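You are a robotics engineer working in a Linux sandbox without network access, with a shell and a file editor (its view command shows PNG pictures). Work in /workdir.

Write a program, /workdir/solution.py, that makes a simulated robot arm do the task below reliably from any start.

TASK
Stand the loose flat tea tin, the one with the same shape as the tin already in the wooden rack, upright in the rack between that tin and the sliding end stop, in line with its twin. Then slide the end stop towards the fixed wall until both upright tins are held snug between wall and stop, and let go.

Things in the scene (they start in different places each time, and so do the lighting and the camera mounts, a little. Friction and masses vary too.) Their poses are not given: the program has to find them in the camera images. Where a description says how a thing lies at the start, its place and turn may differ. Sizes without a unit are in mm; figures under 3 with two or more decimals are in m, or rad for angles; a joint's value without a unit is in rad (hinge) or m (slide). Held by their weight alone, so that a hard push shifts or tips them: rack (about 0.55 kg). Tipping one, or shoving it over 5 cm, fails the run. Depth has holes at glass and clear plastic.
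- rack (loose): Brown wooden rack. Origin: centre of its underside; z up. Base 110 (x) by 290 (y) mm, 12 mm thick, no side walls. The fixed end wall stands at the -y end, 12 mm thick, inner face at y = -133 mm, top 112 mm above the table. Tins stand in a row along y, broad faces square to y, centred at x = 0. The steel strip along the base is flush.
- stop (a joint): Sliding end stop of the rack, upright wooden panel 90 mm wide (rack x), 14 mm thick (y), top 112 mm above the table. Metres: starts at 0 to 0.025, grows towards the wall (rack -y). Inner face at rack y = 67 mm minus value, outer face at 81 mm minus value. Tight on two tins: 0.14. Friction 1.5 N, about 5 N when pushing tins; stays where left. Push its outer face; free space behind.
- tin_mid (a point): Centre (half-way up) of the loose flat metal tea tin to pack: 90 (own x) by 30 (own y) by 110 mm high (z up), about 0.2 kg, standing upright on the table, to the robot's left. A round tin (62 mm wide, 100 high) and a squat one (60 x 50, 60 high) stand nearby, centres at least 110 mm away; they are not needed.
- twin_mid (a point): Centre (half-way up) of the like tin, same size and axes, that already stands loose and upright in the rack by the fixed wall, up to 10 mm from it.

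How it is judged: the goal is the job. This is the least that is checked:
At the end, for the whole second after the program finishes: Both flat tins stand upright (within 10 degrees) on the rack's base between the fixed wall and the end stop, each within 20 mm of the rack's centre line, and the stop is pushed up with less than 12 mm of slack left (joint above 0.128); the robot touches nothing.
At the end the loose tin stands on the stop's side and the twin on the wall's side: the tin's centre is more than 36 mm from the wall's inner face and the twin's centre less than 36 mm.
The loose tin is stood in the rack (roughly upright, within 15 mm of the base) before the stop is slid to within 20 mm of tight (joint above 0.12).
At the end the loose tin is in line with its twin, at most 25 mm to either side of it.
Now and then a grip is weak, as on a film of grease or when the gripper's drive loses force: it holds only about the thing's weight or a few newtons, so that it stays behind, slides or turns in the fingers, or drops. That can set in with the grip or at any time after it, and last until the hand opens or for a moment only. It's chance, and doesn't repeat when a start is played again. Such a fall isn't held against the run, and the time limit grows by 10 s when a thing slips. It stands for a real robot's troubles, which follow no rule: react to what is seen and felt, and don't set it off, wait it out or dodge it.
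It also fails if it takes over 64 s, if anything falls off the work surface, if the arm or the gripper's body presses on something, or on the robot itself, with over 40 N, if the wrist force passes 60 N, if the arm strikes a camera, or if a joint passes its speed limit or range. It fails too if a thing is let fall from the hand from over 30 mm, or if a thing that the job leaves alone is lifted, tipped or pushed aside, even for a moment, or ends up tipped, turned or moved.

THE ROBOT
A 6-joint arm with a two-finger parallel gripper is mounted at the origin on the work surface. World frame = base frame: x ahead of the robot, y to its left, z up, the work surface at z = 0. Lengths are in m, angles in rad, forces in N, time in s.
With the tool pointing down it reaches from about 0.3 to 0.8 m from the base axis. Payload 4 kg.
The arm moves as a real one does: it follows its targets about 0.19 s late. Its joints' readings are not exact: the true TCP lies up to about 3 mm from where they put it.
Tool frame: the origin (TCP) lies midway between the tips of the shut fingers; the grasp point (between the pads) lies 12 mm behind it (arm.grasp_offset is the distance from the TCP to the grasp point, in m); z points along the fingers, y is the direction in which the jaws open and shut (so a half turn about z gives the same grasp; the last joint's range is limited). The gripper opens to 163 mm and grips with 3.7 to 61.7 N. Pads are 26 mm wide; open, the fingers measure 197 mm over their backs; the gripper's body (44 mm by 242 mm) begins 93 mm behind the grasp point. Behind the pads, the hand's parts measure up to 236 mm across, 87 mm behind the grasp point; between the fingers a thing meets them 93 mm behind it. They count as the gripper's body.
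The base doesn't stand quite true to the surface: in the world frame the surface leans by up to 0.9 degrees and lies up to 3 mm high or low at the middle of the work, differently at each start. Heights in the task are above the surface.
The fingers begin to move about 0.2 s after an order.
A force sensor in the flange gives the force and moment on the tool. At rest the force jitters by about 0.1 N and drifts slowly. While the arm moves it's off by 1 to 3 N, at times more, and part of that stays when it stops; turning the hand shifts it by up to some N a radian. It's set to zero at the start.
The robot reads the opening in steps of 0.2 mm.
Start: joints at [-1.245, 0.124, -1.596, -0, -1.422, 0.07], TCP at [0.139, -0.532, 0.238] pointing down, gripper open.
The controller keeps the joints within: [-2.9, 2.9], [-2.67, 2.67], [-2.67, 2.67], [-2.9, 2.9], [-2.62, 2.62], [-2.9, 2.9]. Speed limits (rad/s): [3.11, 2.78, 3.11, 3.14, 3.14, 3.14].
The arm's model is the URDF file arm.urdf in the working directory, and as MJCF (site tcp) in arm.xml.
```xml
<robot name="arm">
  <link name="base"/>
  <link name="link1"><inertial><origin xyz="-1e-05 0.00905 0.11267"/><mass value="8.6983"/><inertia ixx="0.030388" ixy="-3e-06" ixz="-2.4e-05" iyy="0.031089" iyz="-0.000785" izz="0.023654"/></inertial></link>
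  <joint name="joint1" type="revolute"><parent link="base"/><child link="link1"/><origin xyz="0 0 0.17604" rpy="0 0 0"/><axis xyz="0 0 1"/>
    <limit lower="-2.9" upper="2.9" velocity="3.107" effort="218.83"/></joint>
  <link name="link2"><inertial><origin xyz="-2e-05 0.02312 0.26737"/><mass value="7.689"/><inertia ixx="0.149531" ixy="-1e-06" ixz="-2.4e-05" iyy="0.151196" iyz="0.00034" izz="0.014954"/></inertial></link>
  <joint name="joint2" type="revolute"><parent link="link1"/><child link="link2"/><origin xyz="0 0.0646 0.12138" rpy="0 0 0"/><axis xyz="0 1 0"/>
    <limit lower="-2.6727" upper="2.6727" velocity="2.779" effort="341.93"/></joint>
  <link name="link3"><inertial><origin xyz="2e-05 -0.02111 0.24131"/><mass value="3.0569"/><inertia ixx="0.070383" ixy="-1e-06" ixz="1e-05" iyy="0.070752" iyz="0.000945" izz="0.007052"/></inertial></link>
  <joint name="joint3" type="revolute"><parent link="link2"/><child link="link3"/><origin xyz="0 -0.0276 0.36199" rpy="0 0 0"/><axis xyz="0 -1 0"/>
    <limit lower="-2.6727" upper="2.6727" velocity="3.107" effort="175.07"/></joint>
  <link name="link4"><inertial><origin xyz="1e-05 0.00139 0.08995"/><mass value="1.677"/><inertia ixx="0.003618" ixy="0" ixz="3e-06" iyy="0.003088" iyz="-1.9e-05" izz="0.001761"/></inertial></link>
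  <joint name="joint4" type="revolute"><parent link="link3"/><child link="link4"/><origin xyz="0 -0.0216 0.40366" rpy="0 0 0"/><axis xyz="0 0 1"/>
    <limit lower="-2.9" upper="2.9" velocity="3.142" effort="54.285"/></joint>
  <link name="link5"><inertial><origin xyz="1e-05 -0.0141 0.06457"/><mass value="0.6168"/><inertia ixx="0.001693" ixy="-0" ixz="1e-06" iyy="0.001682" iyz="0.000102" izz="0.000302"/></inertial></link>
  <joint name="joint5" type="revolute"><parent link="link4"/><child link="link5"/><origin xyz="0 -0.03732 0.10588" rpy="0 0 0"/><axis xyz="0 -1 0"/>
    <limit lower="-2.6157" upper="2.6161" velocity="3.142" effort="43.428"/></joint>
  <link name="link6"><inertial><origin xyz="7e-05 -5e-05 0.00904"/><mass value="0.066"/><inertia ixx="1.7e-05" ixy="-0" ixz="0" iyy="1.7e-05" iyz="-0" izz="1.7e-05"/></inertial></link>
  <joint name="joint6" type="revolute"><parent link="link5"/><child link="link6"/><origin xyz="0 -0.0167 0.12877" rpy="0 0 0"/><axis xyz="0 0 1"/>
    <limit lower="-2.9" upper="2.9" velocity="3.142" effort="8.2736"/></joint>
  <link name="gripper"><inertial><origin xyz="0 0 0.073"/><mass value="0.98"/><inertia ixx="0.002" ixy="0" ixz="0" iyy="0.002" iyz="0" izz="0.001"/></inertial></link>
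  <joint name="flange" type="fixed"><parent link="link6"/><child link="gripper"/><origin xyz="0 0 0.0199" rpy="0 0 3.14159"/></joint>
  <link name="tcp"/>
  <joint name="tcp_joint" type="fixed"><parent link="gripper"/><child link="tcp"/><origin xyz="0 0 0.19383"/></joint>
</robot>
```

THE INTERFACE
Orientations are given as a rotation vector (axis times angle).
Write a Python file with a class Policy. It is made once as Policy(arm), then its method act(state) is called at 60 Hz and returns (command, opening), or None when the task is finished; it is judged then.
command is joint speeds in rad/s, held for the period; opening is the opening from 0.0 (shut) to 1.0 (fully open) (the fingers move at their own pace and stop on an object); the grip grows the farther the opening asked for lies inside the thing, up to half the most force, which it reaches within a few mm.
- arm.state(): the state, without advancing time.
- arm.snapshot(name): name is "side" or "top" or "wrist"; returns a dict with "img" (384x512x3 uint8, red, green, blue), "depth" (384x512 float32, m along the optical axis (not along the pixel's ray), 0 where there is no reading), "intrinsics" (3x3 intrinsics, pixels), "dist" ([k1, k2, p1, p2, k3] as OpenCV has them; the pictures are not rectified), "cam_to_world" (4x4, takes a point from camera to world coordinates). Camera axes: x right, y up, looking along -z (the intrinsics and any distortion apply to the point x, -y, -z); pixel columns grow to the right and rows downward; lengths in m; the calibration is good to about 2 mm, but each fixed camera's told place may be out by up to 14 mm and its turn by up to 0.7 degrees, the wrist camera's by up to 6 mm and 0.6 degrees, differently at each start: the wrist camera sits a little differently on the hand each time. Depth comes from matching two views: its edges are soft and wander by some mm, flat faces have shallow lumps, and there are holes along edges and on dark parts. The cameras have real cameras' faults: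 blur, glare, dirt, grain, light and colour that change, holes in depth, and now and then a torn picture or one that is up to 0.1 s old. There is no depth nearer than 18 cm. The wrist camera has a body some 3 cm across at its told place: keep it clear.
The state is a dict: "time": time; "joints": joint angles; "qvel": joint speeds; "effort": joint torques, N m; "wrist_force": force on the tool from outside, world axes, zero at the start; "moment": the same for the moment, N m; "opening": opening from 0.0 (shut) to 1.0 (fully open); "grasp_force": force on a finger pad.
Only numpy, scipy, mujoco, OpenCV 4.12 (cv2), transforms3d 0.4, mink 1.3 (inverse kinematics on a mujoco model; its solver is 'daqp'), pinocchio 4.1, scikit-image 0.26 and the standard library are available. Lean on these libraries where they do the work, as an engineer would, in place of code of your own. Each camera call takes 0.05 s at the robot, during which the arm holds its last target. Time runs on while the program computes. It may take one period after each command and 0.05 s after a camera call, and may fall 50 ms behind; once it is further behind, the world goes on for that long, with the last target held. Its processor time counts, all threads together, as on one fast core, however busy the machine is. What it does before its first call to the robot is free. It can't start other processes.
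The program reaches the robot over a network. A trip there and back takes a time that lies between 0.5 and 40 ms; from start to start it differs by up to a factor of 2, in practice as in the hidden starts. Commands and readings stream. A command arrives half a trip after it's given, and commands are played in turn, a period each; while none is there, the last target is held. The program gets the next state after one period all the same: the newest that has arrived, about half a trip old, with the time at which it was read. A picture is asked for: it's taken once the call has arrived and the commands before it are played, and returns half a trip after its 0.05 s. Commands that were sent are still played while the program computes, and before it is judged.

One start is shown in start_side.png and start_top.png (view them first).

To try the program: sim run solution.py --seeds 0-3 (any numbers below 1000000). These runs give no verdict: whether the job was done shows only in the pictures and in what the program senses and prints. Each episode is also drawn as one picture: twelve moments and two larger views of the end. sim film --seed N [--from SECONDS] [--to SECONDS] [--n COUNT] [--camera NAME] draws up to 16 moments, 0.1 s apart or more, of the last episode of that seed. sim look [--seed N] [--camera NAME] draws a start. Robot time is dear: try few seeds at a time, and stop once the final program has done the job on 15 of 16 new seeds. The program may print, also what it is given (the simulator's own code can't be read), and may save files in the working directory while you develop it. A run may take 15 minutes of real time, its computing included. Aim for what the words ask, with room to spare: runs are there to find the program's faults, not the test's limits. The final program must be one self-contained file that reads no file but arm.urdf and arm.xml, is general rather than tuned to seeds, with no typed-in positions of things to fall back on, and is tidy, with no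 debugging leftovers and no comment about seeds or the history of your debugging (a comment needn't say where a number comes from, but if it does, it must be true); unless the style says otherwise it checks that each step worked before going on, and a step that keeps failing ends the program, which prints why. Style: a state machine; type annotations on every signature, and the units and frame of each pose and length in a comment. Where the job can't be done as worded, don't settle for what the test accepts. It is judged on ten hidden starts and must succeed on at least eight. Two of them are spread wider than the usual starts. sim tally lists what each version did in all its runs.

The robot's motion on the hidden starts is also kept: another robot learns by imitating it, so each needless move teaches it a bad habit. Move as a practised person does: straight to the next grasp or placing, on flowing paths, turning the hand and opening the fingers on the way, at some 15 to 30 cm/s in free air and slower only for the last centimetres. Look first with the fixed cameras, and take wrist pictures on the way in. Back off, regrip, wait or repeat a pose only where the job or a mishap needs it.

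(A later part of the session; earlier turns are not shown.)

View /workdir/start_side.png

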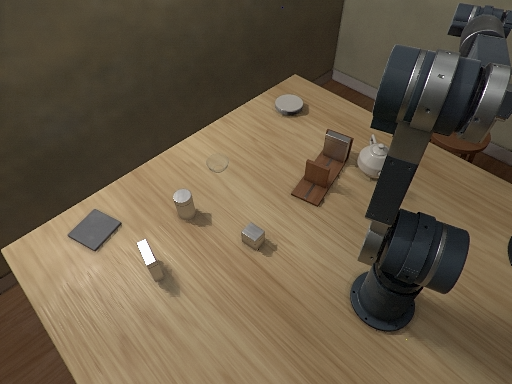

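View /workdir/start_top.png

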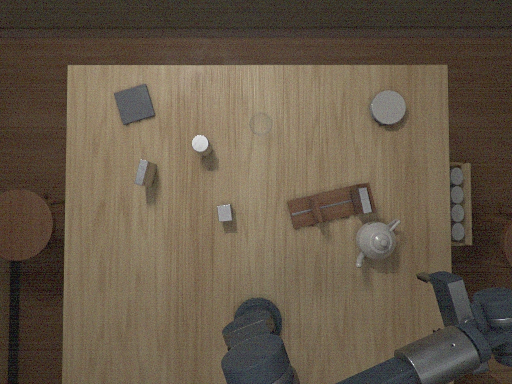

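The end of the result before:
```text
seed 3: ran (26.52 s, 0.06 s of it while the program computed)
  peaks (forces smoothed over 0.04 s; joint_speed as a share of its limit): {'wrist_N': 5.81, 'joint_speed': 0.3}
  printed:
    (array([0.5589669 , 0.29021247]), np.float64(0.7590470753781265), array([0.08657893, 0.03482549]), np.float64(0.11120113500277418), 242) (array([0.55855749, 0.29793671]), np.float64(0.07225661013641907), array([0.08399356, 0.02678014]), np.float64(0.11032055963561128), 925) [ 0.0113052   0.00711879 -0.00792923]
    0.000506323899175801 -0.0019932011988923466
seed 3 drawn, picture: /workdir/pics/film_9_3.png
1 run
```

View /workdir/pics/film_9_3.png

```bash
cd /workdir; cat > an.py <<'E'
import pickle,numpy as np,cv2
from viz import *
np.set_printoptions(precision=2,suppress=True,linewidth=200)
log,pics,ey=pickle.load(open('data/ex.pkl','rb'))
for i,(tag,st,pc,pa,op) in enumerate(log):
    if (tag in('touch','grip','open') and i%3==0) or (tag in ('push','lift') and i%5==0) or i%15==0:
        print(tag,'%.2f'%st['time'],pc*1000,(pa-pc)*1000,st['wrist_force'],st['moment'],'%.2f %.1f %.1f'%(op,st['opening']*163,st['grasp_force']))
W=[]
for tag,n,st,x in pics:
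    if n=='wrist':
        im=np.hstack([x['img'][...,::-1],hm(x)]).copy(); cv2.putText(im,tag,(5,20),0,.7,(255,255,255),2); W.append(cv2.resize(im,None,fx=.62,fy=.62))
while len(W)%3: W.append(W[0]*0)
cv2.imwrite('m.png',np.vstack([np.hstack(W[i:i+3]) for i in range(0,len(W),3)]))
W=[]
for tag,n,st,x in pics[1:]:
    if n=='side':
        im=cv2.resize(x['img'][30:280,110:420,::-1],None,fx=2,fy=2); cv2.putText(im,tag,(5,20),0,.7,(255,255,255),2); W.append(im)
while len(W)%3: W.append(W[0]*0)
cv2.imwrite('m2.png',np.vstack([np.hstack(W[i:i+3]) for i in range(0,len(W),3)]))
E
python an.py
```

View /workdir/m.png

View /workdir/m2.png

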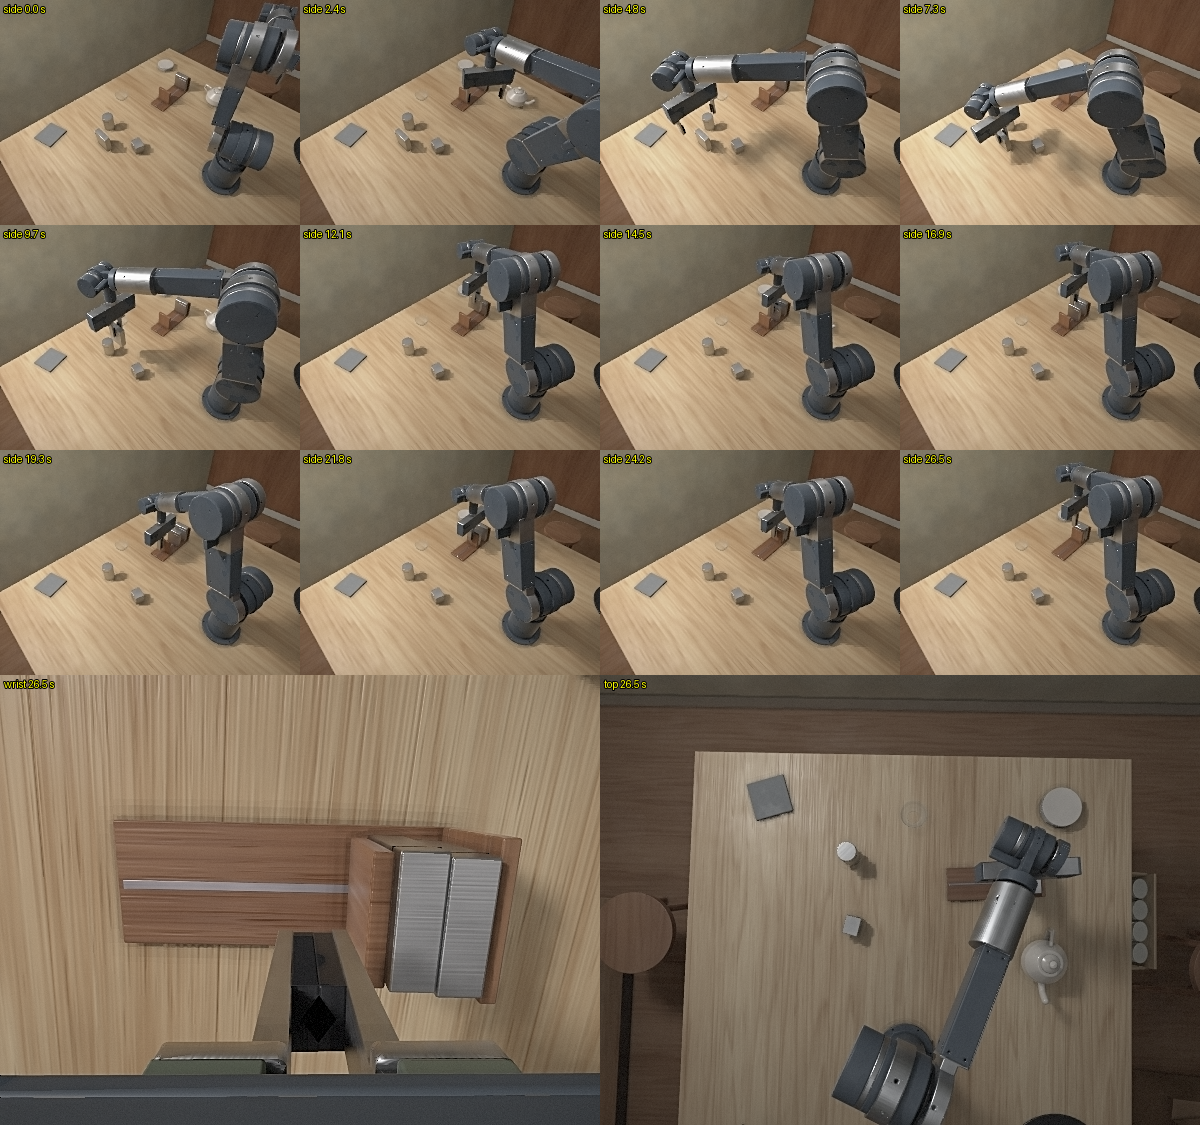

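```text
fly 0.00 [ 139.05 -531.57  237.66] [-0.02 -0.04  0.  ] [0. 0. 0.] [-0.01  0.    0.  ] 1.00 163.0 0.0
fly 0.36 [ 143.62 -522.63  237.25] [-4.4  -8.64  1.54] [-0.04 -0.85 -0.56] [-0.03  0.02  0.  ] 1.00 163.0 0.0
fly 0.61 [ 156.08 -498.24  236.14] [-10.01 -19.24   1.65] [-1.04 -0.55  0.17] [-0.02  0.02 -0.  ] 1.00 163.0 0.0
fly 0.86 [ 175.96 -459.34  234.35] [-14.88 -30.04   2.43] [-0.21  0.51 -0.97] [-0.03  0.03 -0.01] 1.00 163.0 0.0
fly 1.11 [ 202.49 -407.43  231.97] [-19.83 -40.     3.03] [ 0.67 -0.8  -1.13] [-0.02 -0.   -0.  ] 1.00 163.0 0.0
fly 1.36 [ 234.64 -344.49  229.09] [-23.39 -49.45   3.54] [-0.99 -1.78  0.65] [-0.01  0.01 -0.02] 1.00 163.0 0.0
fly 1.66 [ 271.19 -272.96  225.81] [-19.2  -42.43   3.33] [-0.77  1.3   0.03] [ 0.07 -0.03  0.  ] 1.00 163.0 0.0
fly 1.91 [ 310.74 -195.58  222.27] [-27.54 -59.28   3.99] [-0.76 -1.67 -1.51] [-0.02  0.03 -0.01] 1.00 163.0 0.0
fly 2.21 [ 351.75 -115.32  218.59] [-27.34 -58.     4.08] [-1.2  -0.97 -0.63] [-0.05  0.04 -0.01] 1.00 163.0 0.0
fly 2.51 [392.65 -35.26 214.92] [-27.29 -51.18   2.14] [-2.1  -0.86 -0.78] [ 0.01  0.02 -0.01] 1.00 163.0 0.0
fly 2.82 [431.88  41.51 211.4 ] [-22.24 -42.29   2.55] [-0.7   1.09 -0.65] [ 0.09 -0.02 -0.01] 1.00 163.0 0.0
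fly 3.07 [467.93 112.04 208.17] [-28.76 -53.43   3.12] [-2.93 -1.73  0.38] [-0.01  0.04 -0.01] 1.00 163.0 0.0
fly 3.32 [499.4  173.64 205.34] [-25.94 -48.35   3.1 ] [-0.75 -1.5  -0.19] [ 0.    0.03 -0.  ] 1.00 163.0 0.0
fly 3.57 [525.09 223.92 203.04] [-21.46 -39.38   2.68] [-3.31  0.35  0.38] [ 0.02  0.03 -0.01] 1.00 163.0 0.0
fly 3.87 [544.02 260.96 201.34] [-14.26 -25.61   1.62] [-2.51  0.01 -0.99] [-0.01  0.04 -0.  ] 1.00 163.0 0.0
fly 4.17 [555.45 283.33 200.32] [ -7.54 -12.89   1.47] [-1.53  0.14 -0.7 ] [ 0.02  0.02 -0.01] 1.00 163.0 0.0
fly 4.42 [558.97 290.21 200.  ] [-2.19 -4.63  1.41] [-2.24  0.1  -0.3 ] [ 0.02  0.02 -0.01] 1.00 163.0 0.0
fly 4.67 [558.97 290.21 200.  ] [-0.   -0.37  0.76] [-2.22 -0.2  -0.43] [ 0.    0.03 -0.01] 1.00 163.0 0.0
down 4.92 [558.97 290.22 199.94] [0.43 0.09 1.32] [-2.71 -0.09 -0.55] [ 0.    0.03 -0.  ] 0.42 163.0 0.0
down 5.33 [558.93 290.99 186.01] [ 0.68 -0.26 14.06] [-2.11 -0.59 -0.1 ] [-0.03  0.06 -0.01] 0.42 158.8 0.0
down 5.58 [558.83 292.85 152.34] [ 1.21 -0.72 27.53] [-1.43 -0.19  0.37] [-0.01  0.03 -0.01] 0.42 112.5 0.0
down 5.83 [558.71 295.15 110.85] [ 0.66 -1.36 31.66] [-1.4   0.03 -0.45] [ 0.    0.02 -0.01] 0.42 70.4 0.0
down 6.08 [558.6  297.07  76.23] [ 0.49 -1.16 25.94] [-1.7  -0.52 -0.17] [ 0.01  0.02 -0.  ] 0.42 68.4 0.0
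down 6.33 [558.56 297.92  60.73] [ 0.38 -0.41 11.46] [-2.47  0.28 -0.49] [ 0.01  0.02 -0.  ] 0.42 68.4 0.0
down 6.58 [558.56 297.94  60.51] [0.66 0.34 1.96] [-2.06  0.3   0.16] [ 0.    0.03 -0.01] 0.42 68.4 0.0
grip 6.67 [558.56 297.94  60.51] [0.98 0.58 1.87] [-2.09  0.19  0.49] [0.01 0.02 0.  ] 0.10 68.4 0.0
grip 6.83 [558.56 297.94  60.51] [0.97 0.59 1.64] [-2.54  0.26  0.48] [-0.01  0.03 -0.01] 0.10 68.4 0.0
grip 6.88 [558.56 297.94  60.51] [0.91 0.54 1.46] [-2.16  0.1   0.08] [-0.    0.03 -0.  ] 0.10 68.4 0.0
grip 6.93 [558.56 297.94  60.51] [0.81 0.49 1.27] [-2.05  0.3   0.31] [-0.    0.02 -0.  ] 0.10 68.4 0.0
grip 6.98 [558.56 297.94  60.51] [0.76 0.46 1.11] [-2.2   0.39  0.16] [-0.    0.03  0.01] 0.10 68.4 0.0
grip 7.03 [558.56 297.94  60.51] [0.71 0.41 0.98] [-2.37 -0.16 -0.03] [-0.    0.03 -0.  ] 0.10 64.2 0.0
grip 7.08 [558.56 297.94  60.51] [0.69 0.42 0.93] [-2.19 -0.12  0.2 ] [ 0.    0.03 -0.01] 0.10 56.3 0.0
grip 7.13 [558.56 297.94  60.51] [0.66 0.41 0.87] [-2.27 -0.21  0.08] [-0.01  0.02  0.  ] 0.10 47.1 0.0
grip 7.18 [558.56 297.94  60.51] [0.67 0.41 0.88] [-2.07  0.01  0.04] [-0.    0.02 -0.  ] 0.10 37.6 0.0
grip 7.23 [558.56 297.94  60.51] [0.67 0.43 0.87] [-1.13 -1.78 -0.77] [-0.2  -0.09 -0.01] 0.10 29.8 30.8
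grip 7.28 [558.56 297.94  60.51] [0.68 0.43 0.85] [-1.83 -0.6   0.01] [ 0.02 -0.02 -0.02] 0.10 29.8 30.8
grip 7.33 [558.56 297.94  60.51] [0.68 0.43 0.86] [-2.14 -0.41  0.02] [ 0.01 -0.03 -0.01] 0.10 29.8 30.8
grip 7.38 [558.56 297.94  60.51] [0.67 0.43 0.85] [-2.1  -0.27 -0.03] [ 0.01 -0.03 -0.01] 0.10 29.8 30.8
grip 7.43 [558.56 297.94  60.51] [0.67 0.42 0.84] [-2.03 -0.04 -1.54] [ 0.01  0.01 -0.01] 0.10 29.8 30.8
grip 7.48 [558.56 297.94  60.51] [0.66 0.43 0.83] [-2.42 -0.48 -0.96] [ 0.02  0.02 -0.  ] 0.10 29.8 30.8
grip 7.53 [558.56 297.94  60.51] [0.66 0.43 0.84] [-2.17 -0.31 -0.98] [ 0.01  0.02 -0.  ] 0.10 29.8 30.8
grip 7.58 [558.56 297.94  60.51] [0.66 0.43 0.83] [-2.09 -0.47 -0.91] [ 0.01  0.02 -0.01] 0.10 29.8 30.8
grip 7.63 [558.56 297.94  60.51] [0.66 0.41 0.82] [-1.81 -0.33 -1.01] [ 0.01  0.01 -0.01] 0.10 29.8 30.8
grip 7.68 [558.56 297.94  60.51] [0.67 0.42 0.83] [-2.37 -0.09 -0.62] [ 0.01  0.   -0.01] 0.10 29.8 30.8
grip 7.73 [558.56 297.94  60.51] [0.66 0.43 0.82] [-2.03 -0.48 -0.78] [ 0.01  0.01 -0.01] 0.10 29.8 30.8
lift 7.90 [558.56 297.94  63.06] [ 0.66  0.42 -1.74] [-2.34 -0.25 -0.83] [ 0.    0.01 -0.01] 0.10 29.8 30.8
lift 7.98 [558.56 297.94  70.55] [ 0.66  0.43 -9.21] [-2.35 -0.37 -1.  ] [ 0.    0.01 -0.  ] 0.10 29.8 30.8
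lift 8.07 [558.56 297.94  82.47] [ -0.17  -0.09 -20.85] [-1.47 -0.04 -2.75] [ 0.02 -0.02 -0.  ] 0.10 29.8 30.8
lift 8.15 [558.56 297.94  98.01] [ -2.75  -1.66 -32.53] [-2.03 -0.29 -4.19] [-0.02  0.05  0.01] 0.10 29.8 30.8
lift 8.23 [558.56 297.94 116.09] [ -2.69  -1.63 -39.48] [-2.8   0.26 -3.62] [-0.01  0.04 -0.01] 0.10 29.8 30.8
lift 8.32 [558.56 297.94 135.51] [ -0.89  -0.55 -41.85] [-1.94 -0.68 -2.5 ] [ 0.01  0.01 -0.  ] 0.10 29.8 30.8
lift 8.40 [558.56 297.94 154.92] [  0.36   0.25 -42.41] [-2.36 -1.87 -2.  ] [ 0.    0.   -0.01] 0.10 29.8 30.8
lift 8.48 [558.56 297.94 173.01] [  0.64   0.43 -41.61] [-1.44 -0.17 -2.59] [ 0.    0.03 -0.  ] 0.10 29.8 30.8
lift 8.57 [558.56 297.94 188.54] [  0.71   0.45 -38.36] [-0.79  0.37 -3.21] [ 0.01  0.03 -0.01] 0.10 29.8 30.8
lift 8.65 [558.56 297.94 200.46] [  0.91   0.58 -32.24] [-1.32  0.69 -1.67] [-0.    0.02 -0.  ] 0.10 29.8 30.8
lift 8.73 [558.56 297.94 207.95] [  1.14   0.71 -23.68] [-2.04  0.68 -3.28] [0.01 0.03 0.01] 0.10 29.8 30.8
lift 8.82 [558.56 297.94 210.51] [  1.27   0.8  -13.48] [-1.83 -0.1  -2.69] [-0.01  0.02 -0.01] 0.10 29.8 30.8
carry 9.09 [558.67 287.68 210.51] [ 0.04 10.36 -0.96] [-1.98  0.14 -3.35] [ 0.    0.03 -0.01] 0.10 29.8 30.8
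carry 9.34 [559.23 235.75 210.51] [-0.8  42.56  1.34] [-3.02  0.74 -2.07] [ 0.08  0.05 -0.01] 0.10 29.8 30.8
carry 9.59 [560.19 147.46 210.51] [-0.56 68.16  1.45] [-2.6   0.42 -1.31] [0.07 0.01 0.  ] 0.10 29.8 30.8
carry 9.84 [561.39  36.26 210.51] [-0.26 85.56  2.02] [-2.06 -0.08 -2.24] [0.05 0.02 0.01] 0.10 29.8 30.8
carry 10.09 [562.66 -80.91 210.51] [ 0.04 90.16  2.4 ] [-1.44  1.1  -2.99] [0.01 0.02 0.  ] 0.10 29.8 30.8
carry 10.34 [ 563.79 -186.23  210.51] [-0.8  81.15  1.97] [-2.31 -0.53 -3.  ] [-0.03  0.01 -0.  ] 0.10 29.8 30.8
carry 10.59 [ 564.63 -263.65  210.51] [-0.73 59.41  1.75] [-2.38 -0.89 -2.82] [-0.06  0.03 -0.01] 0.10 29.8 30.8
carry 10.84 [ 565.04 -301.4   210.51] [-1.   28.3   1.22] [-1.99  0.18 -3.28] [-0.07  0.02 -0.  ] 0.10 29.8 30.8
carry 11.09 [ 565.07 -303.97  210.51] [-0.09  3.24  0.9 ] [-2.05 -0.23 -2.99] [-0.06  0.02  0.01] 0.10 29.8 30.8
lower 11.50 [ 565.07 -303.97  207.49] [0.53 0.38 4.2 ] [-2.43  0.53 -3.  ] [ 0.    0.03 -0.01] 0.10 29.8 30.8
lower 11.75 [ 565.07 -303.97  182.68] [ 2.32 -0.95 23.25] [-1.45 -0.18 -1.99] [-0.01 -0.   -0.01] 0.10 29.8 30.8
lower 12.00 [ 565.07 -303.97  142.41] [ 0.58 -0.26 31.11] [-1.83  0.68 -2.54] [0.01 0.03 0.  ] 0.10 29.8 30.8
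lower 12.25 [ 565.07 -303.97  103.31] [ 0.48 -0.22 29.4 ] [-2.09 -0.11 -0.86] [-0.    0.02 -0.  ] 0.10 29.8 30.8
lower 12.50 [ 565.07 -303.97   81.55] [ 0.28 -0.14 15.96] [-1.52 -0.24 -2.2 ] [-0.01  0.02 -0.  ] 0.10 29.8 30.8
lower 12.75 [ 565.07 -303.97   80.01] [ 0.44 -0.21  2.43] [-2.21 -0.75 -2.38] [-0.    0.02 -0.01] 0.10 29.8 30.8
touch 12.90 [ 565.07 -303.97   79.84] [ 1.02 -0.49  2.07] [-2.34  0.32 -2.07] [-0.    0.03 -0.  ] 0.10 29.8 30.8
touch 12.95 [ 565.07 -303.97   79.34] [ 1.08 -0.51  2.53] [-2.19  0.14 -2.32] [ 0.    0.02 -0.01] 0.10 29.8 30.8
touch 13.00 [ 565.07 -303.97   78.84] [ 1.09 -0.51  2.93] [-2.36  0.11 -2.13] [-0.    0.03 -0.01] 0.10 29.8 30.8
touch 13.05 [ 565.07 -303.97   78.34] [ 1.08 -0.5   3.2 ] [-2.27  0.17 -2.08] [ 0.    0.02 -0.01] 0.10 29.8 30.8
touch 13.10 [ 565.07 -303.97   77.84] [ 1.03 -0.48  3.28] [-2.46  0.08 -2.  ] [0.01 0.02 0.  ] 0.10 29.8 30.8
touch 13.15 [ 565.07 -303.97   77.34] [ 0.95 -0.43  3.19] [-2.02 -0.1  -2.24] [-0.    0.03 -0.  ] 0.10 29.8 30.8
touch 13.20 [ 565.07 -303.97   76.84] [ 0.84 -0.38  3.05] [-2.26  0.05 -1.96] [0.01 0.03 0.01] 0.10 29.8 30.8
touch 13.25 [ 565.07 -303.97   76.34] [ 0.74 -0.37  2.89] [-2.21 -0.37 -2.11] [-0.01  0.02 -0.  ] 0.10 29.8 30.8
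touch 13.30 [ 565.07 -303.97   75.84] [ 0.67 -0.34  2.78] [-2.41 -0.24 -2.23] [ 0.01  0.03 -0.01] 0.10 29.8 30.8
touch 13.35 [ 565.07 -303.97   75.34] [ 0.64 -0.32  2.71] [-2.09 -0.29 -1.86] [-0.    0.03 -0.  ] 0.10 29.8 30.8
touch 13.40 [ 565.07 -303.97   74.84] [ 0.64 -0.31  2.7 ] [-2.02 -0.15 -2.05] [-0.    0.03 -0.01] 0.10 29.8 30.8
touch 13.45 [ 565.07 -303.97   74.34] [ 0.64 -0.3   2.69] [-2.14 -0.05 -2.21] [ 0.01  0.02 -0.01] 0.10 29.8 30.8
touch 13.50 [ 565.07 -303.97   73.84] [ 0.65 -0.31  2.72] [-1.74  0.24 -2.25] [-0.    0.02 -0.01] 0.10 29.8 30.8
touch 13.55 [ 565.07 -303.97   73.34] [ 0.65 -0.32  2.73] [-2.04  0.19 -2.25] [ 0.01  0.02 -0.01] 0.10 29.8 30.8
touch 13.60 [ 565.07 -303.97   72.84] [ 0.66 -0.3   2.74] [-1.87 -0.05 -2.86] [ 0.    0.02 -0.  ] 0.10 29.8 30.8
touch 13.65 [ 565.07 -303.97   72.34] [ 0.66 -0.31  2.74] [-1.29  0.36 -2.35] [ 0.01  0.01 -0.  ] 0.10 29.8 30.8
touch 13.70 [ 565.07 -303.97   71.84] [ 0.65 -0.31  2.74] [-1.79  0.1  -1.95] [0.   0.01 0.  ] 0.10 29.8 30.8
touch 13.75 [ 565.07 -303.97   71.34] [ 0.66 -0.3   2.72] [-2.4  -0.39 -1.58] [-0.    0.02 -0.01] 0.10 29.8 30.8
touch 13.80 [ 565.07 -303.97   70.84] [ 0.64 -0.32  2.72] [-2.58 -0.2  -1.56] [ 0.    0.01 -0.  ] 0.10 29.8 30.8
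touch 13.85 [ 565.07 -303.97   70.34] [ 0.65 -0.3   2.72] [-2.15 -0.54 -1.92] [-0.    0.02 -0.  ] 0.10 29.8 30.8
touch 13.90 [ 565.07 -303.97   69.84] [ 0.65 -0.3   2.72] [-2.32 -0.02 -2.12] [ 0.01  0.02 -0.  ] 0.10 29.8 30.8
touch 13.95 [ 565.07 -303.97   69.34] [ 0.65 -0.31  2.72] [-2.15  0.29 -1.8 ] [-0.    0.02 -0.  ] 0.10 29.8 30.8
touch 14.00 [ 565.07 -303.97   68.84] [ 0.64 -0.32  2.72] [-2.36  0.25 -1.62] [-0.    0.01 -0.  ] 0.10 29.8 30.8
touch 14.05 [ 565.07 -303.97   68.34] [ 0.65 -0.29  2.71] [-2.45  0.3  -1.69] [ 0.01  0.02 -0.01] 0.10 29.8 30.8
touch 14.10 [ 565.07 -303.97   68.17] [ 0.72 -0.43  2.63] [-2.76  0.93  5.56] [0.24 0.09 0.01] 0.10 29.8 30.9
touch 14.15 [ 565.07 -303.97   68.17] [ 0.78 -0.46  2.46] [-3.38  1.1   5.29] [0.3  0.23 0.01] 0.10 29.8 30.8
touch 14.20 [ 565.07 -303.97   68.17] [ 0.92 -0.52  2.31] [-3.27  1.25  4.87] [0.28 0.25 0.01] 0.10 29.8 30.8
touch 14.25 [ 565.07 -303.97   68.17] [ 1.04 -0.58  2.16] [-3.11  1.36  5.09] [ 0.33  0.23 -0.  ] 0.10 29.8 30.8
touch 14.30 [ 565.07 -303.97   68.17] [ 1.11 -0.6   2.05] [-2.85  1.22  5.15] [0.37 0.19 0.02] 0.10 29.8 30.9
touch 14.35 [ 565.07 -303.97   68.17] [ 1.14 -0.63  1.96] [-2.67  0.92  5.08] [0.38 0.18 0.01] 0.10 29.8 30.9
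touch 14.40 [ 565.07 -303.97   68.17] [ 1.16 -0.63  1.89] [-2.85  0.97  4.93] [ 0.37  0.19 -0.  ] 0.10 29.8 30.8
touch 14.45 [ 565.07 -303.97   68.17] [ 1.16 -0.66  1.89] [-3.04  1.32  5.08] [0.39 0.19 0.  ] 0.10 29.8 30.9
touch 14.50 [ 565.07 -303.97   68.17] [ 1.17 -0.65  1.9 ] [-2.92  1.24  5.2 ] [0.39 0.22 0.01] 0.10 29.8 30.9
touch 14.55 [ 565.07 -303.97   68.17] [ 1.19 -0.63  1.9 ] [-3.02  1.1   5.26] [ 0.38  0.22 -0.01] 0.10 29.8 30.9
open 14.65 [ 565.07 -303.97   68.17] [ 1.17 -0.64  1.9 ] [-2.92  1.17  5.29] [0.38 0.22 0.  ] 0.33 29.8 30.9
open 14.70 [ 565.07 -303.97   68.17] [ 1.19 -0.65  1.91] [-3.1   1.31  5.45] [0.39 0.22 0.01] 0.33 29.8 30.9
open 14.75 [ 565.07 -303.97   68.17] [ 1.15 -0.65  1.9 ] [-2.95  1.34  5.13] [0.39 0.22 0.01] 0.33 29.8 30.9
open 14.80 [ 565.07 -303.97   68.17] [ 1.19 -0.65  1.91] [-2.94  1.26  5.37] [ 0.39  0.22 -0.  ] 0.33 29.8 30.9
open 14.85 [ 565.07 -303.97   68.17] [ 1.18 -0.65  1.83] [-2.67  0.35  0.15] [ 0.04  0.05 -0.  ] 0.33 30.5 0.0
open 14.90 [ 565.07 -303.97   68.17] [ 1.18 -0.65  1.51] [-2.48 -0.25 -0.36] [-0.01  0.03  0.  ] 0.33 36.6 0.0
open 14.95 [ 565.07 -303.97   68.17] [ 0.88 -0.5   1.07] [-2.15  0.27 -0.27] [ 0.    0.03 -0.  ] 0.33 44.9 0.0
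open 15.00 [ 565.07 -303.97   68.17] [ 0.64 -0.4   0.7 ] [-2.44  0.06 -0.48] [-0.01  0.03 -0.02] 0.33 50.6 0.0
open 15.05 [ 565.07 -303.97   68.17] [ 0.55 -0.37  0.56] [-2.6  -0.65 -0.52] [ 0.01  0.04 -0.01] 0.33 52.6 0.0
open 15.10 [ 565.07 -303.97   68.17] [ 0.53 -0.37  0.53] [-2.53 -0.49 -0.29] [-0.    0.04 -0.01] 0.33 53.5 0.0
open 15.15 [ 565.07 -303.97   68.17] [ 0.54 -0.34  0.51] [-2.29 -0.17 -0.31] [-0.01  0.02 -0.01] 0.33 53.7 0.0
open 15.20 [ 565.07 -303.97   68.17] [ 0.54 -0.36  0.53] [-2.24 -0.47 -0.48] [-0.01  0.04  0.  ] 0.33 53.8 0.0
open 15.25 [ 565.07 -303.97   68.17] [ 0.55 -0.36  0.54] [-2.43 -0.04 -0.26] [-0.    0.03  0.  ] 0.33 53.8 0.0
open 15.30 [ 565.07 -303.97   68.17] [ 0.53 -0.35  0.52] [-2.4  -0.31 -0.28] [-0.    0.04  0.  ] 0.33 53.8 0.0
up 15.60 [ 565.07 -303.97   83.79] [  0.32  -0.24 -15.03] [-2.01  0.19 -1.01] [-0.01  0.01 -0.01] 0.33 53.8 0.0
up 15.85 [ 565.07 -303.97  120.92] [ -1.05   0.39 -29.68] [-2.82 -0.07 -2.72] [ 0.01  0.04 -0.  ] 0.33 53.8 0.0
up 16.10 [ 565.07 -303.97  146.65] [  1.35  -0.74 -16.09] [-2.64  0.11 -1.43] [-0.01  0.03 -0.  ] 0.33 53.8 0.0
up 16.35 [ 565.07 -303.97  148.01] [ 0.95 -0.54 -0.8 ] [-1.75 -0.32 -0.91] [-0.    0.03 -0.01] 0.33 53.8 0.0
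over 16.65 [ 564.58 -296.81  148.01] [ 0.64 -7.33 -0.05] [-2.37 -0.24 -1.06] [ 0.01  0.04 -0.01] 0.00 53.8 0.0
over 16.90 [ 561.44 -250.82  148.01] [  2.84 -38.4    2.07] [-2.21 -0.19 -0.66] [-0.07  0.02 -0.01] 0.00 29.3 0.0
over 17.15 [ 557.11 -187.45  148.01] [  3.5  -47.92   1.72] [-1.68  0.25 -1.4 ] [-0.01  0.02 -0.01] 0.00 0.5 0.0
over 17.40 [ 554.13 -143.81  148.01] [  2.51 -31.92   2.36] [-2.07 -0.57 -1.62] [0.03 0.03 0.  ] 0.00 0.5 0.0
over 17.76 [ 553.76 -138.31  142.65] [ 0.91 -1.86  6.42] [-1.37 -0.1  -0.31] [0.02 0.02 0.  ] 0.00 0.5 0.0
over 18.01 [ 553.76 -138.31  110.62] [ 1.92 -1.14 27.6 ] [-1.95 -0.68  0.33] [-0.    0.03 -0.01] 0.00 0.5 0.0
over 18.26 [ 553.76 -138.31   76.27] [ 0.23 -0.34 24.82] [-0.98  0.52 -0.79] [-0.    0.03 -0.01] 0.00 0.5 0.0
over 18.51 [ 553.76 -138.31   68.01] [-0.14 -0.12  5.33] [-1.03 -0.59  0.01] [-0.01  0.01 -0.01] 0.00 0.5 0.0
push 18.87 [ 553.86 -139.77   68.01] [1.18 1.16 1.72] [-2.2   0.3  -0.16] [0.01 0.04 0.  ] 0.00 0.5 0.0
push 18.95 [ 554.11 -143.43   68.01] [0.77 4.84 1.53] [-2.18  0.29 -0.37] [0.01 0.03 0.01] 0.00 0.5 0.0
push 19.03 [ 554.36 -147.09   68.01] [0.26 8.43 0.88] [-2.02  0.18  0.4 ] [0.02 0.02 0.  ] 0.00 0.5 0.0
push 19.12 [ 554.61 -150.75   68.01] [-0.99 10.27 -0.55] [-2.47  0.51 -0.37] [0.02 0.05 0.01] 0.00 0.5 0.0
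push 19.20 [ 554.86 -154.41   68.01] [-1.31 10.19 -1.13] [-1.78  0.1  -1.03] [ 0.01  0.04 -0.  ] 0.00 0.5 0.0
push 19.28 [ 555.11 -158.07   68.01] [-0.38  9.37 -0.58] [-2.3  -0.25 -0.25] [ 0.01  0.03 -0.  ] 0.00 0.5 0.0
push 19.37 [ 555.36 -161.73   68.01] [0.54 8.62 0.16] [-2.43 -0.02 -0.65] [-0.01  0.03 -0.01] 0.00 0.5 0.0
push 19.45 [ 555.61 -165.39   68.01] [0.49 8.28 0.53] [-2.31  0.36 -0.6 ] [ 0.01  0.03 -0.  ] 0.00 0.5 0.0
push 19.53 [ 555.86 -169.04   68.01] [0.32 8.15 0.59] [-1.65 -0.05 -0.4 ] [-0.    0.04 -0.01] 0.00 0.5 0.0
push 19.62 [ 556.11 -172.7    68.01] [0.21 8.1  0.63] [-1.95  0.12 -0.63] [ 0.    0.03 -0.01] 0.00 0.5 0.0
push 19.70 [ 556.36 -176.36   68.01] [0.21 8.1  0.68] [-1.17  0.91 -0.16] [0.01 0.03 0.01] 0.00 0.5 0.0
push 19.78 [ 556.61 -180.02   68.01] [0.16 8.11 0.7 ] [-1.55  0.66 -0.63] [ 0.28  0.02 -0.02] 0.00 0.5 0.8
push 19.87 [ 556.86 -183.68   68.01] [0.06 8.24 0.67] [-1.85  2.29 -0.15] [ 0.3   0.08 -0.01] 0.00 0.5 0.8
push 19.95 [ 557.11 -187.34   68.01] [-0.    8.26  0.67] [-3.54  2.39 -0.52] [ 0.29  0.16 -0.02] 0.00 0.5 0.8
push 20.03 [ 557.36 -191.     68.01] [-0.06  8.21  0.66] [-3.92  2.26 -0.37] [ 0.3   0.23 -0.03] 0.00 0.5 0.8
push 20.12 [ 557.61 -194.66   68.01] [-0.08  8.16  0.65] [-3.38  1.19 -1.66] [ 0.29  0.21 -0.04] 0.00 0.5 0.8
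push 20.20 [ 557.86 -198.32   68.01] [0.01 8.14 0.66] [-3.12  1.73 -1.54] [ 0.3   0.18 -0.03] 0.00 0.5 0.8
push 20.28 [ 558.11 -201.98   68.01] [0.03 8.11 0.67] [-3.05  1.82 -2.26] [ 0.32  0.18 -0.03] 0.00 0.5 0.8
push 20.37 [ 558.36 -205.64   68.01] [0.04 8.12 0.66] [-3.21  2.47 -1.93] [ 0.32  0.16 -0.02] 0.00 0.5 0.8
push 20.45 [ 558.61 -209.3    68.01] [0.06 8.12 0.68] [-3.04  1.67 -2.41] [ 0.32  0.15 -0.02] 0.00 0.5 0.8
push 20.53 [ 558.86 -212.96   68.01] [0.08 8.1  0.71] [-2.72  1.71 -1.53] [ 0.31  0.16 -0.03] 0.00 0.5 0.8
push 20.62 [ 559.1  -216.61   68.01] [0.09 8.07 0.75] [-2.5   1.96 -1.89] [ 0.3   0.15 -0.02] 0.00 0.5 0.8
push 20.70 [ 559.35 -220.27   68.01] [0.12 8.07 0.79] [-3.81  1.52 -1.68] [ 0.31  0.16 -0.03] 0.00 0.5 0.8
push 20.78 [ 559.6  -223.93   68.01] [0.11 8.06 0.78] [-3.33  1.39 -2.03] [ 0.31  0.17 -0.03] 0.00 0.5 0.8
push 20.87 [ 559.85 -227.59   68.01] [0.09 8.07 0.78] [-2.37  2.35 -1.4 ] [ 0.32  0.16 -0.03] 0.00 0.5 0.8
push 20.95 [ 560.1  -231.25   68.01] [0.1  8.05 0.8 ] [-2.32  2.1  -1.21] [ 0.31  0.18 -0.04] 0.00 0.5 0.8
push 21.03 [ 560.35 -234.91   68.01] [0.1  8.04 0.79] [-2.85  2.23 -1.53] [ 0.31  0.19 -0.03] 0.00 0.5 0.8
push 21.12 [ 560.6  -238.57   68.01] [0.1  8.05 0.8 ] [-3.24  2.29 -1.58] [ 0.32  0.2  -0.03] 0.00 0.5 0.8
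push 21.20 [ 560.85 -242.23   68.01] [0.09 8.04 0.81] [-2.12  2.33 -1.64] [ 0.31  0.19 -0.03] 0.00 0.5 0.8
push 21.28 [ 561.1  -245.89   68.01] [0.1  8.02 0.82] [-3.53  2.06 -1.3 ] [ 0.31  0.2  -0.04] 0.00 0.5 0.8
push 21.37 [ 561.35 -249.55   68.01] [0.09 8.04 0.81] [-3.    2.11 -1.85] [ 0.31  0.22 -0.03] 0.00 0.5 0.8
push 21.45 [ 561.6  -253.21   68.01] [0.1  8.03 0.82] [-3.38  2.38 -0.99] [ 0.31  0.23 -0.04] 0.00 0.5 0.8
push 21.53 [ 561.85 -256.87   68.01] [0.11 8.02 0.85] [-3.75  2.05 -1.14] [ 0.3   0.24 -0.03] 0.00 0.5 0.8
push 21.62 [ 562.1  -260.52   68.01] [0.11 7.99 0.87] [-3.82  1.59 -1.33] [ 0.3   0.28 -0.04] 0.00 0.5 0.8
push 21.70 [ 562.35 -264.18   68.01] [0.12 8.   0.88] [-3.03  2.21  0.06] [ 0.29  0.27 -0.05] 0.00 0.5 0.8
push 21.78 [ 562.6  -267.84   68.01] [0.11 8.01 0.88] [-3.47  2.11 -0.4 ] [ 0.28  0.3  -0.02] 0.00 0.5 0.9
push 21.87 [ 562.85 -271.5    68.01] [0.12 8.12 0.87] [-3.04  2.18 -0.33] [ 0.36  0.28 -0.04] 0.00 0.5 1.0
push 21.95 [ 563.1  -275.16   68.01] [0.18 8.11 0.87] [-3.76  2.03 -0.12] [ 0.34  0.27 -0.04] 0.00 0.5 1.0
push 22.03 [ 563.35 -278.82   68.01] [0.15 8.12 0.84] [-3.4   2.69 -0.91] [ 0.35  0.28 -0.04] 0.00 0.5 1.0
push 22.12 [ 563.6  -282.48   68.01] [0.13 8.11 0.82] [-3.57  1.39 -0.78] [ 0.34  0.3  -0.04] 0.00 0.5 1.0
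push 22.20 [ 563.85 -286.14   68.01] [0.12 8.09 0.81] [-3.62  2.62 -0.4 ] [ 0.34  0.28 -0.05] 0.00 0.5 1.0
push 22.28 [ 564.1  -289.8    68.01] [0.12 8.09 0.81] [-3.61  3.1  -0.04] [ 0.35  0.29 -0.04] 0.00 0.5 1.0
push 22.37 [ 564.35 -293.46   68.01] [0.11 8.1  0.79] [-3.85  2.8  -0.37] [ 0.35  0.28 -0.04] 0.00 0.5 1.0
push 22.45 [ 564.6  -297.12   68.01] [0.12 8.07 0.81] [-4.06  2.25 -0.23] [ 0.35  0.29 -0.04] 0.00 0.5 1.0
push 22.53 [ 564.85 -300.78   68.01] [0.09 8.1  0.78] [-2.8   1.72 -0.64] [ 0.35  0.27 -0.04] 0.00 0.5 1.0
push 22.62 [ 565.1  -304.43   68.01] [0.11 8.08 0.77] [-3.09  2.08 -0.67] [ 0.35  0.26 -0.04] 0.00 0.5 1.0
push 22.70 [ 565.35 -308.09   68.01] [0.09 8.08 0.76] [-3.46  2.59 -0.44] [ 0.36  0.25 -0.04] 0.00 0.5 1.0
push 22.78 [ 565.6  -311.75   68.01] [0.11 8.1  0.76] [-2.52  2.68 -1.44] [ 0.36  0.22 -0.03] 0.00 0.5 1.0
push 22.87 [ 565.75 -313.95   68.01] [0.23 6.64 0.76] [-2.86  2.76 -2.13] [ 0.4   0.16 -0.03] 0.00 0.5 1.1
push 22.95 [ 565.75 -313.95   68.01] [0.59 3.16 0.75] [-1.76  2.05 -0.6 ] [ 0.37  0.06 -0.02] 0.00 0.5 1.0
push 23.03 [ 565.75 -313.95   68.01] [0.83 0.9  0.7 ] [-1.49  1.89 -0.72] [ 0.35  0.04 -0.03] 0.00 0.5 1.0
push 23.12 [ 565.75 -313.95   68.01] [0.82 0.11 0.74] [-1.3   2.56 -1.76] [ 0.37 -0.   -0.01] 0.00 0.5 1.0
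push 23.20 [ 565.75 -313.95   68.01] [ 0.76 -0.04  0.75] [-0.96  2.44 -2.1 ] [ 0.37 -0.09  0.  ] 0.00 0.5 0.9
push 23.28 [ 565.75 -313.95   68.01] [ 0.73 -0.01  0.75] [-0.7   2.37 -1.86] [ 0.35 -0.13  0.01] 0.00 0.5 0.9
back 23.52 [ 565.73 -313.61   68.01] [ 0.69 -0.48  0.92] [-1.27  2.37 -2.55] [ 0.38 -0.02 -0.01] 0.00 0.5 0.9
back 23.77 [ 564.65 -297.9    68.01] [  1.38 -15.07   0.89] [-1.98 -0.8  -0.56] [-0.05  0.02  0.  ] 0.00 0.5 0.0
back 24.02 [ 564.39 -294.     74.71] [ 0.02 -3.28 -5.53] [-1.4   0.21 -0.57] [ 0.03  0.04 -0.01] 0.00 0.5 0.0
back 24.27 [ 564.39 -294.    114.74] [ -1.97   0.52 -32.94] [-1.89  0.81 -2.19] [ 0.01  0.05 -0.  ] 0.00 0.5 0.0
back 24.52 [ 564.39 -294.    157.67] [  1.15  -0.69 -29.48] [-2.07 -0.35  0.1 ] [-0.01  0.04 -0.  ] 0.00 0.5 0.0
back 24.77 [ 564.39 -294.    168.01] [ 1.57 -0.76 -4.89] [-1.53 -0.72 -0.53] [-0.    0.03 -0.01] 0.00 0.5 0.0
```

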